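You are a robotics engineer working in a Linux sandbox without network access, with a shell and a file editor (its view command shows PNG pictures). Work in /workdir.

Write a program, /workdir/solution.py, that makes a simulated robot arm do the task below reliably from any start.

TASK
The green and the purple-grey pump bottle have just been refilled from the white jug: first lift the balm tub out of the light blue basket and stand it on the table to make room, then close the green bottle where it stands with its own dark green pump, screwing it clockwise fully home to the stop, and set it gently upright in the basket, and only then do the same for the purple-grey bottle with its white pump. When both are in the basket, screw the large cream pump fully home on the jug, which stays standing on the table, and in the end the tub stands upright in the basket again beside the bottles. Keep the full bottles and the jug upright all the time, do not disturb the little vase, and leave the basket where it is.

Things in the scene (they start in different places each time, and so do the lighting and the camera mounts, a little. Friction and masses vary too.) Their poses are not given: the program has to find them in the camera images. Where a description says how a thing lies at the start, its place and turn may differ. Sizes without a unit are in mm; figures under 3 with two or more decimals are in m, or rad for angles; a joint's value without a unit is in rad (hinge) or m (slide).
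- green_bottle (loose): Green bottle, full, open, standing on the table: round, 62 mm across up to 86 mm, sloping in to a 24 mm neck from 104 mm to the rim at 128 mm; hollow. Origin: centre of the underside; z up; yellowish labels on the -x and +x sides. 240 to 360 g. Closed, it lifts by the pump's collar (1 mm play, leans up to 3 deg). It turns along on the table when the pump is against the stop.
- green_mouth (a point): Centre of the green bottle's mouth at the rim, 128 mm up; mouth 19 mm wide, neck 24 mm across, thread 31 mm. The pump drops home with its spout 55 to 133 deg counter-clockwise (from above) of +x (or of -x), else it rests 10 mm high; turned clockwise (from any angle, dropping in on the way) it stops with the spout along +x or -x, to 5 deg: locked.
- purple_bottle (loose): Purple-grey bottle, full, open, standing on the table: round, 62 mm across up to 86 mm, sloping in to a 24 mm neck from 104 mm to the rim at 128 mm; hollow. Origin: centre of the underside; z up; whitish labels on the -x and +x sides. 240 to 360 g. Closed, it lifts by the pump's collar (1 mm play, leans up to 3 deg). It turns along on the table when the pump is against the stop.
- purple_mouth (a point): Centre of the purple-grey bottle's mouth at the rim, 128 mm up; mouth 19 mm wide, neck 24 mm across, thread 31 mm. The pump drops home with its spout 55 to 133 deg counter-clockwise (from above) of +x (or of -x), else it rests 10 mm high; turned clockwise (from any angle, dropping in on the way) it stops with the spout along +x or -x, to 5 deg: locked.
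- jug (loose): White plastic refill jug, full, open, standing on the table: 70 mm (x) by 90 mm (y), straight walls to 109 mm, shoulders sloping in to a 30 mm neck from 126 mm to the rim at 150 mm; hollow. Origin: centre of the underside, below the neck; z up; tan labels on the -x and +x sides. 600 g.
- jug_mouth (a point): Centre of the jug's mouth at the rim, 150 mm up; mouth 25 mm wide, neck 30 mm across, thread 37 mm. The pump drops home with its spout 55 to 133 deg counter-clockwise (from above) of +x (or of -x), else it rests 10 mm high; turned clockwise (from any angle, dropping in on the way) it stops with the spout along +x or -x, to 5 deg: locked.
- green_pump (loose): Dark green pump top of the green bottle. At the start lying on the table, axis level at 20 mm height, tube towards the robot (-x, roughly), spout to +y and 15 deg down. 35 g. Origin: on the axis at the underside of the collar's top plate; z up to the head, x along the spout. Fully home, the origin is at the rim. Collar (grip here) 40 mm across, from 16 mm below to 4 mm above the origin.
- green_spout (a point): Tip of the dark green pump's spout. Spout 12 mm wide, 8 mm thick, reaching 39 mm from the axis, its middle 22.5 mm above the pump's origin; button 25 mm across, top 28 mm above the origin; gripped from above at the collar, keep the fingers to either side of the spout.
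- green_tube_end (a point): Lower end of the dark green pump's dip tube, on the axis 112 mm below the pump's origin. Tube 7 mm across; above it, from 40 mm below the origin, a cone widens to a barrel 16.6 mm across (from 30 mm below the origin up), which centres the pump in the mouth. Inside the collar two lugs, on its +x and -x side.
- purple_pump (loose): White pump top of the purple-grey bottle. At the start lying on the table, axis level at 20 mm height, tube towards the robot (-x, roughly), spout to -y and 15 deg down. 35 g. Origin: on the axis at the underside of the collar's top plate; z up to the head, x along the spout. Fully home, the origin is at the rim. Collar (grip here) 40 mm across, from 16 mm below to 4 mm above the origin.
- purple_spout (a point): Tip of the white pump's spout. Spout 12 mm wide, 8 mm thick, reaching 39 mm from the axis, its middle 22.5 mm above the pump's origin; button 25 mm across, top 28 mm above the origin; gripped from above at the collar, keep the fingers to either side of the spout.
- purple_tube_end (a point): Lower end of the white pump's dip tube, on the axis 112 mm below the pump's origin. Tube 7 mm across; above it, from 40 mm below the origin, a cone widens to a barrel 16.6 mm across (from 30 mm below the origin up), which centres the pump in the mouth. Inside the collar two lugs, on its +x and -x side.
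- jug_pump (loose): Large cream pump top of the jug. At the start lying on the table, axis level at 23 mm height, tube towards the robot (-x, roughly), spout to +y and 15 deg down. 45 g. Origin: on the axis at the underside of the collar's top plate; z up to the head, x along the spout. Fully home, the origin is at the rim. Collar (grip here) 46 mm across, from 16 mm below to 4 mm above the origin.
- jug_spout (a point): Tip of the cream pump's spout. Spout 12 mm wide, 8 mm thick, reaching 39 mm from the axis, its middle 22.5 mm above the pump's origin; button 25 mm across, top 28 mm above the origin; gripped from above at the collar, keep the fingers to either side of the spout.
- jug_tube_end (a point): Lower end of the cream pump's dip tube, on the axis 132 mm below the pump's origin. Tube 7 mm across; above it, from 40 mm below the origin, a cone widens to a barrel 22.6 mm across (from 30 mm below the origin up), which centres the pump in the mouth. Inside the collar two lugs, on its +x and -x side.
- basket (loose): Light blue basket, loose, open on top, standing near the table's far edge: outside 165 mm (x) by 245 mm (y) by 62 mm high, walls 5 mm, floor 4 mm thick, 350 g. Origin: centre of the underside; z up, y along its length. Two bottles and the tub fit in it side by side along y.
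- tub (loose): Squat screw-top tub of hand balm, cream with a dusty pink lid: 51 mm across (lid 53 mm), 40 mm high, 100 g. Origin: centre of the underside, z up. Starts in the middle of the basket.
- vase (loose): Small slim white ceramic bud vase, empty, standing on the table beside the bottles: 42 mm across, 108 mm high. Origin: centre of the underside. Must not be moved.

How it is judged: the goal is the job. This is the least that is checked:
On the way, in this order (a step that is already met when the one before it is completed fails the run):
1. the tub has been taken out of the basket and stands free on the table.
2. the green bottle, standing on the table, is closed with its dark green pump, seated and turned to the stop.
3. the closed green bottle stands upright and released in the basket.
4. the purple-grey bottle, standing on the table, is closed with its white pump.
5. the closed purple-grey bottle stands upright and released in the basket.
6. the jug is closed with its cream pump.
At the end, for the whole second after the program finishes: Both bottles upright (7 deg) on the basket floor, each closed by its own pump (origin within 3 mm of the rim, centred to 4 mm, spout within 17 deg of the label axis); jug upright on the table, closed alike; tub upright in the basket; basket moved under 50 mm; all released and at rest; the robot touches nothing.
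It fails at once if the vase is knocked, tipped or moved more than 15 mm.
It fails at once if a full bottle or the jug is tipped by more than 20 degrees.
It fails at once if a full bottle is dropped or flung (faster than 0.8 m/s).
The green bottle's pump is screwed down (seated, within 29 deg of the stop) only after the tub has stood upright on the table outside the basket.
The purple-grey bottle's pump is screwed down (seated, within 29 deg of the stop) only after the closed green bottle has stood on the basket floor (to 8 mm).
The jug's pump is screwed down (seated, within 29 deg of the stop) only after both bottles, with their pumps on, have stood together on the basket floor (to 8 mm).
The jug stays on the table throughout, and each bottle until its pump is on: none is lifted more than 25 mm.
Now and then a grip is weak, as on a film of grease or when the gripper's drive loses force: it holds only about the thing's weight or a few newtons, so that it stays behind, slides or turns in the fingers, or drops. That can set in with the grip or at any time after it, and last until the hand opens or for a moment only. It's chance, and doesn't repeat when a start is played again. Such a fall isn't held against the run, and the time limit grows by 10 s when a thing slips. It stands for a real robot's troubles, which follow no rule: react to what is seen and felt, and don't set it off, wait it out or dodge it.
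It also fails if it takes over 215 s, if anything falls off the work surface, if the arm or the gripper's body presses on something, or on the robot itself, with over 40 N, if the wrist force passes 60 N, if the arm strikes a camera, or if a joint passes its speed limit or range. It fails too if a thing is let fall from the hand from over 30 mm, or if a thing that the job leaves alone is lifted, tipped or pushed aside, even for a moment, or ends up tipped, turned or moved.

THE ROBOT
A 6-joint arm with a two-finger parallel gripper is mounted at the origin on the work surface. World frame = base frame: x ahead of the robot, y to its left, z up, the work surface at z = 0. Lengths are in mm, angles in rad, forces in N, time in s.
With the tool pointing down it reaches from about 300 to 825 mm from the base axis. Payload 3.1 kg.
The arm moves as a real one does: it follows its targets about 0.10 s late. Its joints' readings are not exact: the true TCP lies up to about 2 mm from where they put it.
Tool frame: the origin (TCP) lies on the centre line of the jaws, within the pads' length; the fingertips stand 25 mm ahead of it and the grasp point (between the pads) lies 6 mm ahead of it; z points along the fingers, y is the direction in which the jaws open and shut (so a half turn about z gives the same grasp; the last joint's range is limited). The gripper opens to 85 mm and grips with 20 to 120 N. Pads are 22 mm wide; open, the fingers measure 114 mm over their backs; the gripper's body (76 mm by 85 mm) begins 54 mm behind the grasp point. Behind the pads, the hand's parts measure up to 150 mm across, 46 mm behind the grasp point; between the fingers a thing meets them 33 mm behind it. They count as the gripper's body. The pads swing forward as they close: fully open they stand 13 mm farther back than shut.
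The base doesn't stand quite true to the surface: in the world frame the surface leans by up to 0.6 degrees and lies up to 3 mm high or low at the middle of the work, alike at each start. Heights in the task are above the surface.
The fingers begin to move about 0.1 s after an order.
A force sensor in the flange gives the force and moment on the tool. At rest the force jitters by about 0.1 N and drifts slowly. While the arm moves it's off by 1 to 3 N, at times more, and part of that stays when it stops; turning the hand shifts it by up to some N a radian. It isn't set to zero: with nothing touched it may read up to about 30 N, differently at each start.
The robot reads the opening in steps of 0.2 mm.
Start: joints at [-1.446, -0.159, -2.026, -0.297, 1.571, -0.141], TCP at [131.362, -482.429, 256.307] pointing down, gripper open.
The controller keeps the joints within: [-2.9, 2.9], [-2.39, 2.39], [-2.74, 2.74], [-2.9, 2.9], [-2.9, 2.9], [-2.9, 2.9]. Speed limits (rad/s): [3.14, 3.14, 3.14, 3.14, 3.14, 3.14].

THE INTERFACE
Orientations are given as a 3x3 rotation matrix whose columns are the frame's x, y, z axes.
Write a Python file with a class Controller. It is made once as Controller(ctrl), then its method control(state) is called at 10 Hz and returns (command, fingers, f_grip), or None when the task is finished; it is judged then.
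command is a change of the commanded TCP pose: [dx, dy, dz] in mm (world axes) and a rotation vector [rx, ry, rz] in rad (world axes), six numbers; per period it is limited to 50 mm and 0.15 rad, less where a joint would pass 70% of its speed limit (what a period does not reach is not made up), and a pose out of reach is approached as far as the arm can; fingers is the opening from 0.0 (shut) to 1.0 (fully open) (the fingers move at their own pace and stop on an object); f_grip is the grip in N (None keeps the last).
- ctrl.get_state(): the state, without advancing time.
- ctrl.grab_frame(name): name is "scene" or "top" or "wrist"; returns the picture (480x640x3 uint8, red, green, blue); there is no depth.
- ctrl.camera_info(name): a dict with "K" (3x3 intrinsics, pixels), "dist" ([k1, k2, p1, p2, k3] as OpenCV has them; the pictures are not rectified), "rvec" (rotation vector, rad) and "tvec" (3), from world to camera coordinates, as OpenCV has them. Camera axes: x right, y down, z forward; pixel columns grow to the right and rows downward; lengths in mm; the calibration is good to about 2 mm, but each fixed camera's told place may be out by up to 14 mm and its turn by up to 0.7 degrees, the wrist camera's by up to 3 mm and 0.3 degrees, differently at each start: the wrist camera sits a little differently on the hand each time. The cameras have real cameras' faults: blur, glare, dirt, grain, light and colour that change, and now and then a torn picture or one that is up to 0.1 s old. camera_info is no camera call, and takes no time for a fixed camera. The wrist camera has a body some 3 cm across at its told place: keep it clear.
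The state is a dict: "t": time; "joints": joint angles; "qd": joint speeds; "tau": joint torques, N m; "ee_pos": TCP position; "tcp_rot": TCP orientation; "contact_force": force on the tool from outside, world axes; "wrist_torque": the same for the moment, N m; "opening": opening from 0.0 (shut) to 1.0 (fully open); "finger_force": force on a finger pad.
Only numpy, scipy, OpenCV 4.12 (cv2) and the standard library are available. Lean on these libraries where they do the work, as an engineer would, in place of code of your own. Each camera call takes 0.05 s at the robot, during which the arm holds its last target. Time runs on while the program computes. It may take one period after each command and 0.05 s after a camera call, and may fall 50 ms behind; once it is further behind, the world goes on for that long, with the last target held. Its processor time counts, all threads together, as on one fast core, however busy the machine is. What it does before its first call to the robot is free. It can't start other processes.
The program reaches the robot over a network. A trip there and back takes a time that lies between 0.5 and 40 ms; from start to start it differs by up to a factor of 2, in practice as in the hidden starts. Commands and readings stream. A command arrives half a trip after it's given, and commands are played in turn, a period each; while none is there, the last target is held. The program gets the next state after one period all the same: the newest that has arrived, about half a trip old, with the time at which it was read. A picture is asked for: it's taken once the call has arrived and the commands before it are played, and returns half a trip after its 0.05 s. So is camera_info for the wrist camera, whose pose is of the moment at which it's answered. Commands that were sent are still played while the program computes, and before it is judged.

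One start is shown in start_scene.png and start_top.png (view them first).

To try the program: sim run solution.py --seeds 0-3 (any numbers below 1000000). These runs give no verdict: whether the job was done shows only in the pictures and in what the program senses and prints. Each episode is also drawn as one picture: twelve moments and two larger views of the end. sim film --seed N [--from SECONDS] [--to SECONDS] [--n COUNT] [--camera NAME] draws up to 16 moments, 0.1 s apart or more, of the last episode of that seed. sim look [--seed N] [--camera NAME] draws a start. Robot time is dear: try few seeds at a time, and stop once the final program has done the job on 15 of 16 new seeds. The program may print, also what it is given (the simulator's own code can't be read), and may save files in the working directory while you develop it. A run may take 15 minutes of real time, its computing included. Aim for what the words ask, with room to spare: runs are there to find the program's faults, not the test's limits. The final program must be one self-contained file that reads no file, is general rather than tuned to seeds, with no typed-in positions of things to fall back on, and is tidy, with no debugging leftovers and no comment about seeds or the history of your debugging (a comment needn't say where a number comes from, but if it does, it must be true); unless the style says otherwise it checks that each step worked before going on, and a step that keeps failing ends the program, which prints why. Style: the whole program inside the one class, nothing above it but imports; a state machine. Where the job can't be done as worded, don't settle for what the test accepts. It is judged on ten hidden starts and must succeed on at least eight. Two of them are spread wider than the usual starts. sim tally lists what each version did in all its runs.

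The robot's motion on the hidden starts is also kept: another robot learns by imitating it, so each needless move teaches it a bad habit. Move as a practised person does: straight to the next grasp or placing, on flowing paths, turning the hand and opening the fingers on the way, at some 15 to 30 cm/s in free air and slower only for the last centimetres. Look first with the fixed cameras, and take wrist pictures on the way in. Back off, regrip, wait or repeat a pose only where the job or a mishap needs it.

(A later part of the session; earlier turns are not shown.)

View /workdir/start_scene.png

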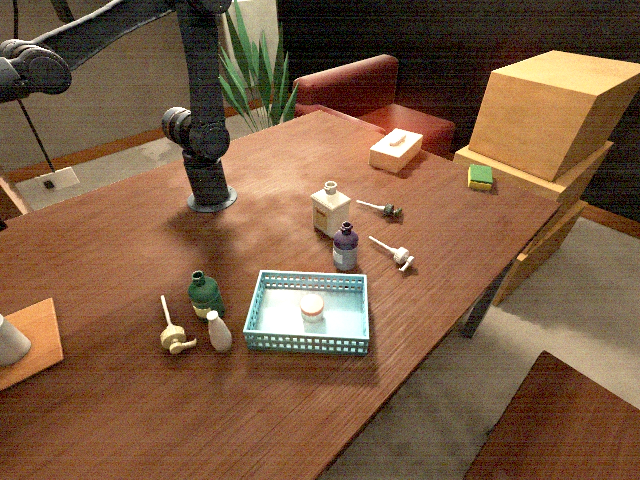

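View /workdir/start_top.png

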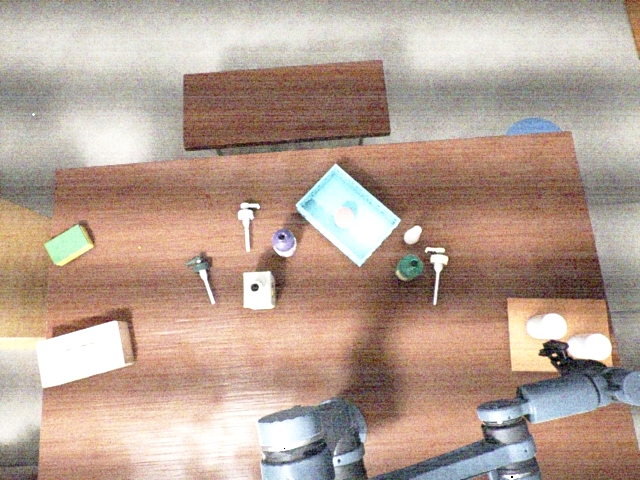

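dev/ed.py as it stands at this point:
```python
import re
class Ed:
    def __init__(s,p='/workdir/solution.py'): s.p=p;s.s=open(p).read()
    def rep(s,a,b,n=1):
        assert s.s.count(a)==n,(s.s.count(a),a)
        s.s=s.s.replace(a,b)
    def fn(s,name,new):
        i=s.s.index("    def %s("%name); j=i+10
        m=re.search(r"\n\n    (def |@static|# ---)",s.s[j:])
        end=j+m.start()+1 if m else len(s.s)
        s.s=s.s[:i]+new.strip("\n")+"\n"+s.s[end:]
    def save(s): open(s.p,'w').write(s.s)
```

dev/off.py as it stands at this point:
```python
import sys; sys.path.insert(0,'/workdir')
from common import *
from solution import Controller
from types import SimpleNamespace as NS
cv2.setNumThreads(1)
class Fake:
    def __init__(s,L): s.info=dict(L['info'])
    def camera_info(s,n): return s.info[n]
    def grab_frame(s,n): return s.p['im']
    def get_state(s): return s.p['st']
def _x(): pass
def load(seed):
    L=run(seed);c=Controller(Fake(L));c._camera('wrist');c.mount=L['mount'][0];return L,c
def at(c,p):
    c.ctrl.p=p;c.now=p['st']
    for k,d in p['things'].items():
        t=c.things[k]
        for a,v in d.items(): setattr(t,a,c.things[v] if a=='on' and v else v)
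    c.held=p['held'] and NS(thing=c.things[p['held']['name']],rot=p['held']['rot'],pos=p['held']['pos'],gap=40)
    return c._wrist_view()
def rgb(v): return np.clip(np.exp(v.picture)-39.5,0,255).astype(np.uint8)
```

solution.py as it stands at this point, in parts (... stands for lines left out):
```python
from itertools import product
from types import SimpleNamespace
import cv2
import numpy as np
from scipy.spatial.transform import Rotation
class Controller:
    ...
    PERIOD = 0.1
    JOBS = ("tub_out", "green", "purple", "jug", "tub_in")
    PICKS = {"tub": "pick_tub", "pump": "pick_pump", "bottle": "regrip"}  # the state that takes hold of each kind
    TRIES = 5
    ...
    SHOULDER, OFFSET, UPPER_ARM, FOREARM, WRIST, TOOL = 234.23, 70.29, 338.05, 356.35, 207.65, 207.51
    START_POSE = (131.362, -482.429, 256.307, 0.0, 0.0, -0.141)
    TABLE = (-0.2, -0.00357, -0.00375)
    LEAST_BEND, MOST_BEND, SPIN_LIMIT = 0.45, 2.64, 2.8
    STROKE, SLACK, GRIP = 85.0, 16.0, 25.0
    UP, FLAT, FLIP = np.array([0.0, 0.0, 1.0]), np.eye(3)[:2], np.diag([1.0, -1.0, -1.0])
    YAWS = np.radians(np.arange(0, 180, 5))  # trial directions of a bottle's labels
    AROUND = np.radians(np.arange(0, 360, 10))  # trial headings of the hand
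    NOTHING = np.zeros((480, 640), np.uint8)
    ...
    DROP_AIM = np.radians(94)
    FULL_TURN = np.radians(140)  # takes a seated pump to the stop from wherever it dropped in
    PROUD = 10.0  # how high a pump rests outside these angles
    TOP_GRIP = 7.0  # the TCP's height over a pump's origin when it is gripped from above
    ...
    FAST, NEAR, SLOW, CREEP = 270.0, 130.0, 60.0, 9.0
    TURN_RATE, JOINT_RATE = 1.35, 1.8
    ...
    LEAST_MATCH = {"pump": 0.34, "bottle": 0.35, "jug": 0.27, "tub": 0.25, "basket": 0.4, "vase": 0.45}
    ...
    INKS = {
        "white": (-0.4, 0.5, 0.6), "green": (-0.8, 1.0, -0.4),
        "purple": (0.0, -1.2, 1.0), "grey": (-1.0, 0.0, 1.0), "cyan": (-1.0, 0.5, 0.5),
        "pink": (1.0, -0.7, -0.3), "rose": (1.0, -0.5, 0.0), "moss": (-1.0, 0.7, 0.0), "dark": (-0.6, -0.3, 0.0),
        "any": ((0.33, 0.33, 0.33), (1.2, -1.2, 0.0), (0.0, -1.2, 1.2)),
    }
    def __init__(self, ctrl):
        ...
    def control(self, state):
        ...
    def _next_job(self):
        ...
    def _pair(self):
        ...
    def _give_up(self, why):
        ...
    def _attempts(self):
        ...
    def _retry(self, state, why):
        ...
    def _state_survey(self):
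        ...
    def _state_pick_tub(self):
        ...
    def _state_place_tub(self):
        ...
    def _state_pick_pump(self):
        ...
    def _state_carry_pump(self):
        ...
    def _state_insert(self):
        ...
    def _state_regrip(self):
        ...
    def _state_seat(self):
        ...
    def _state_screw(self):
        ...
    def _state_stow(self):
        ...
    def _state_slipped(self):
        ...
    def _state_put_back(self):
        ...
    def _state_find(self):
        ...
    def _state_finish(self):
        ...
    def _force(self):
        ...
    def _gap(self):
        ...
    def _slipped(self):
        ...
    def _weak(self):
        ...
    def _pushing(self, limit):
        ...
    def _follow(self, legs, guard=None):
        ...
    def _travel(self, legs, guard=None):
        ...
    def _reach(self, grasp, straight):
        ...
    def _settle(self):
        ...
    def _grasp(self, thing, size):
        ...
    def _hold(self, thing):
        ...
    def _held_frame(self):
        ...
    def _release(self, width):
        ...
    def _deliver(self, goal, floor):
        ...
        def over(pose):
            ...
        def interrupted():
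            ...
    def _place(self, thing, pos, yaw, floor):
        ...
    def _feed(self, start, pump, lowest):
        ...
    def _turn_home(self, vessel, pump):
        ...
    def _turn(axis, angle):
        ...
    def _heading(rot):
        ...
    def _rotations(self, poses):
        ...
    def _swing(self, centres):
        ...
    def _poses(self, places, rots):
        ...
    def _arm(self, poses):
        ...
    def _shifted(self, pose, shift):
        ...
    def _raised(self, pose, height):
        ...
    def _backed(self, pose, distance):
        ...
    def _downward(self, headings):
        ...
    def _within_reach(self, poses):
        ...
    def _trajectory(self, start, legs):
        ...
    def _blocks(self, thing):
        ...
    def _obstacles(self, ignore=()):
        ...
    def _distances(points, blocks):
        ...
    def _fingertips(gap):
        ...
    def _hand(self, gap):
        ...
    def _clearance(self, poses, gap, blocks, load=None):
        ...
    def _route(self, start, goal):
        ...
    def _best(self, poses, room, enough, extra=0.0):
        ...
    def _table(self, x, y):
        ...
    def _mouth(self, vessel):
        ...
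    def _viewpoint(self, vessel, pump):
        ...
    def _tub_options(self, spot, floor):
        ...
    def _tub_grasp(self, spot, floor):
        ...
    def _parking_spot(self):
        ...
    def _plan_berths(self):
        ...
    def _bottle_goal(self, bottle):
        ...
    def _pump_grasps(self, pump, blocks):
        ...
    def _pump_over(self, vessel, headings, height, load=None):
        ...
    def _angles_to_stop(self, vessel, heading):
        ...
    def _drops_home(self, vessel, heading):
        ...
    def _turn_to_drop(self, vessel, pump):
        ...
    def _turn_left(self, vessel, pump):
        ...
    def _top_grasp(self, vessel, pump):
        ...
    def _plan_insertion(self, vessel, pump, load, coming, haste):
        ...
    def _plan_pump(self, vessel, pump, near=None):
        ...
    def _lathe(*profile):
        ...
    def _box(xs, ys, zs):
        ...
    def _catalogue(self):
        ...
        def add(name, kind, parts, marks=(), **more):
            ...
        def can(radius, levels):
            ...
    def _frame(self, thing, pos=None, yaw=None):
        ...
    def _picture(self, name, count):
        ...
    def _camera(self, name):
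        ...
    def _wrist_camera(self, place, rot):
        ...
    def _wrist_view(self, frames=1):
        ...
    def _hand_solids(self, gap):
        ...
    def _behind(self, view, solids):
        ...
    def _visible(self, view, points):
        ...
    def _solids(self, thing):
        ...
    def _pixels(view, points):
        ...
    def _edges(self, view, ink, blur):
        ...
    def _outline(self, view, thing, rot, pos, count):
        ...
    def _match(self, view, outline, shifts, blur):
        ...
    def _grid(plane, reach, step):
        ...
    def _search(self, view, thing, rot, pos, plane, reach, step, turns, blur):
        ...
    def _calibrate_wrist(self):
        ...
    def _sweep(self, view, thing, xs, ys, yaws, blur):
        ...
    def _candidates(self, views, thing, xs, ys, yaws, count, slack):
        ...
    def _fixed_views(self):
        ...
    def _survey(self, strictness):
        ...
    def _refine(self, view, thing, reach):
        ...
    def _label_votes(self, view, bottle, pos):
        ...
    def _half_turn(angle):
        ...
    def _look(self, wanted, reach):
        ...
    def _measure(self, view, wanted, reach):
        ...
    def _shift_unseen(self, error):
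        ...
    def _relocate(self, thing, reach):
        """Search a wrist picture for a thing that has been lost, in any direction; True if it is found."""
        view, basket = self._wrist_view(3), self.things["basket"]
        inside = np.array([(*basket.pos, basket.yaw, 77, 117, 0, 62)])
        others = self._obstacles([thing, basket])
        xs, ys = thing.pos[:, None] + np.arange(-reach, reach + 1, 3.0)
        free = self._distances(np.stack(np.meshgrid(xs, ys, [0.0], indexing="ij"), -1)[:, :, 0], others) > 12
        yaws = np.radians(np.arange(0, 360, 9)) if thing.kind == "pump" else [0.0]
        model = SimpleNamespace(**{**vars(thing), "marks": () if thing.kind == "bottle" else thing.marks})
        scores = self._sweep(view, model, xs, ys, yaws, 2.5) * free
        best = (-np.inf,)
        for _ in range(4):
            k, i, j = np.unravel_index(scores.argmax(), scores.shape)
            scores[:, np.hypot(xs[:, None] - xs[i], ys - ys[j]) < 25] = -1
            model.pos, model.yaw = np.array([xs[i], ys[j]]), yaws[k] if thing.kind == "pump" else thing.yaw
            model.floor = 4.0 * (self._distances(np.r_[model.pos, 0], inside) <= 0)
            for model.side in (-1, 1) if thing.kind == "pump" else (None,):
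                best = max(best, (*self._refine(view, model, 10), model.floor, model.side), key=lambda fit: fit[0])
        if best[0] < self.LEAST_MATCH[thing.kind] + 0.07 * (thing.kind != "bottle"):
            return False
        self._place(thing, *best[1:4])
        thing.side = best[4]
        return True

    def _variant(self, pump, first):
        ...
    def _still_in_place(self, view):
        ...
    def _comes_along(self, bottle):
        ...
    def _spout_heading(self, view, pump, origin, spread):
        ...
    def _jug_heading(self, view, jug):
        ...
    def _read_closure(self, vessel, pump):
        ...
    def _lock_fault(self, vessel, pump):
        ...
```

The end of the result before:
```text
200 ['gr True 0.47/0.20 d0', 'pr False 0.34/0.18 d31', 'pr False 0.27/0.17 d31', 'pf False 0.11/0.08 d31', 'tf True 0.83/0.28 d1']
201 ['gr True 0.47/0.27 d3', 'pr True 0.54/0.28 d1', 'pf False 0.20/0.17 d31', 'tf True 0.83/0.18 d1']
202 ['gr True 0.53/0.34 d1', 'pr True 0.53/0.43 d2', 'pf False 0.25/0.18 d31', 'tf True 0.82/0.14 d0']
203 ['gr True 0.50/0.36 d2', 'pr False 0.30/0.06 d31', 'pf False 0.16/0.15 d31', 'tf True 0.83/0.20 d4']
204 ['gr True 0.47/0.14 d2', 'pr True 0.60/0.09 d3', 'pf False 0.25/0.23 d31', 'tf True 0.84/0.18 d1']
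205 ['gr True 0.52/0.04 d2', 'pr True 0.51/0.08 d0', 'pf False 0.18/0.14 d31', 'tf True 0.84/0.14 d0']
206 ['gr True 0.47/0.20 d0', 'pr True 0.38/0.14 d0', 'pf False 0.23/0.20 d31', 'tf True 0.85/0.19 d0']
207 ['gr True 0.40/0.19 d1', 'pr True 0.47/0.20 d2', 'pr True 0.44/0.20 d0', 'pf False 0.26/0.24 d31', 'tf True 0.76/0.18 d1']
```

```bash
cd /workdir/dev; python3 - <<'E'
from ed import Ed
e=Ed();rep,fn=e.rep,e.fn
rep('''        model = SimpleNamespace(**{**vars(thing), "marks": () if thing.kind == "bottle" else thing.marks})
''','''        model = SimpleNamespace(**vars(thing))
        if thing.kind == "bottle":
            head = self._variant(self._pair()[1], 2).parts[:3]
            model.parts, model.marks = thing.parts[:2] + [(corners + self.UP * thing.rim, ink) for corners, ink in head], ()
''')
rep('self.LEAST_MATCH[thing.kind] + 0.07 * (thing.kind != "bottle"):','self.LEAST_MATCH[thing.kind] + (-0.05 if thing.kind == "bottle" else 0.07):')
e.save()
E
python3 - <<'E'
from off import *
for s in (200,201,202,203,204,205,206,207):
    L,c=load(s);o=[]
    for p in L['pic']:
        if p['name']!='wrist': continue
        names=[p['job']] if p['state']=='regrip' and p['job']!='jug' else []
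        for n in names:
            c.jobs=[n];v=at(c,p);t=c.things[n];true=t.pos.copy();t.pos=true+(25,-18);S=[];orig=type(c)._refine
            c._refine=lambda *a:(S.append(orig(c,*a)),S[-1])[1]
            r=c._relocate(t,130);S.sort(key=lambda f:-f[0]);o.append('%s%s %s %.2f/%.2f d%.0f'%(n[0],p['state'][0],r,S[0][0],S[1][0],np.linalg.norm(t.pos-true)))
    print(s,o)
E
```

```text
200 ['gr True 0.50/0.21 d1', 'pr True 0.32/0.12 d3', 'pr True 0.46/0.18 d2']
201 ['gr True 0.59/0.19 d3', 'pr True 0.72/0.20 d1']
202 ['gr True 0.67/0.22 d1', 'pr True 0.71/0.22 d2']
203 ['gr True 0.56/0.14 d1', 'pr True 0.40/0.09 d1']
204 ['gr True 0.55/0.15 d1', 'pr True 0.70/0.17 d2']
205 ['gr True 0.52/0.16 d1', 'pr True 0.63/0.10 d1']
206 ['gr True 0.50/0.21 d2', 'pr True 0.51/0.09 d1']
207 ['gr True 0.37/0.25 d1', 'pr True 0.45/0.18 d2', 'pr True 0.58/0.16 d1']
```

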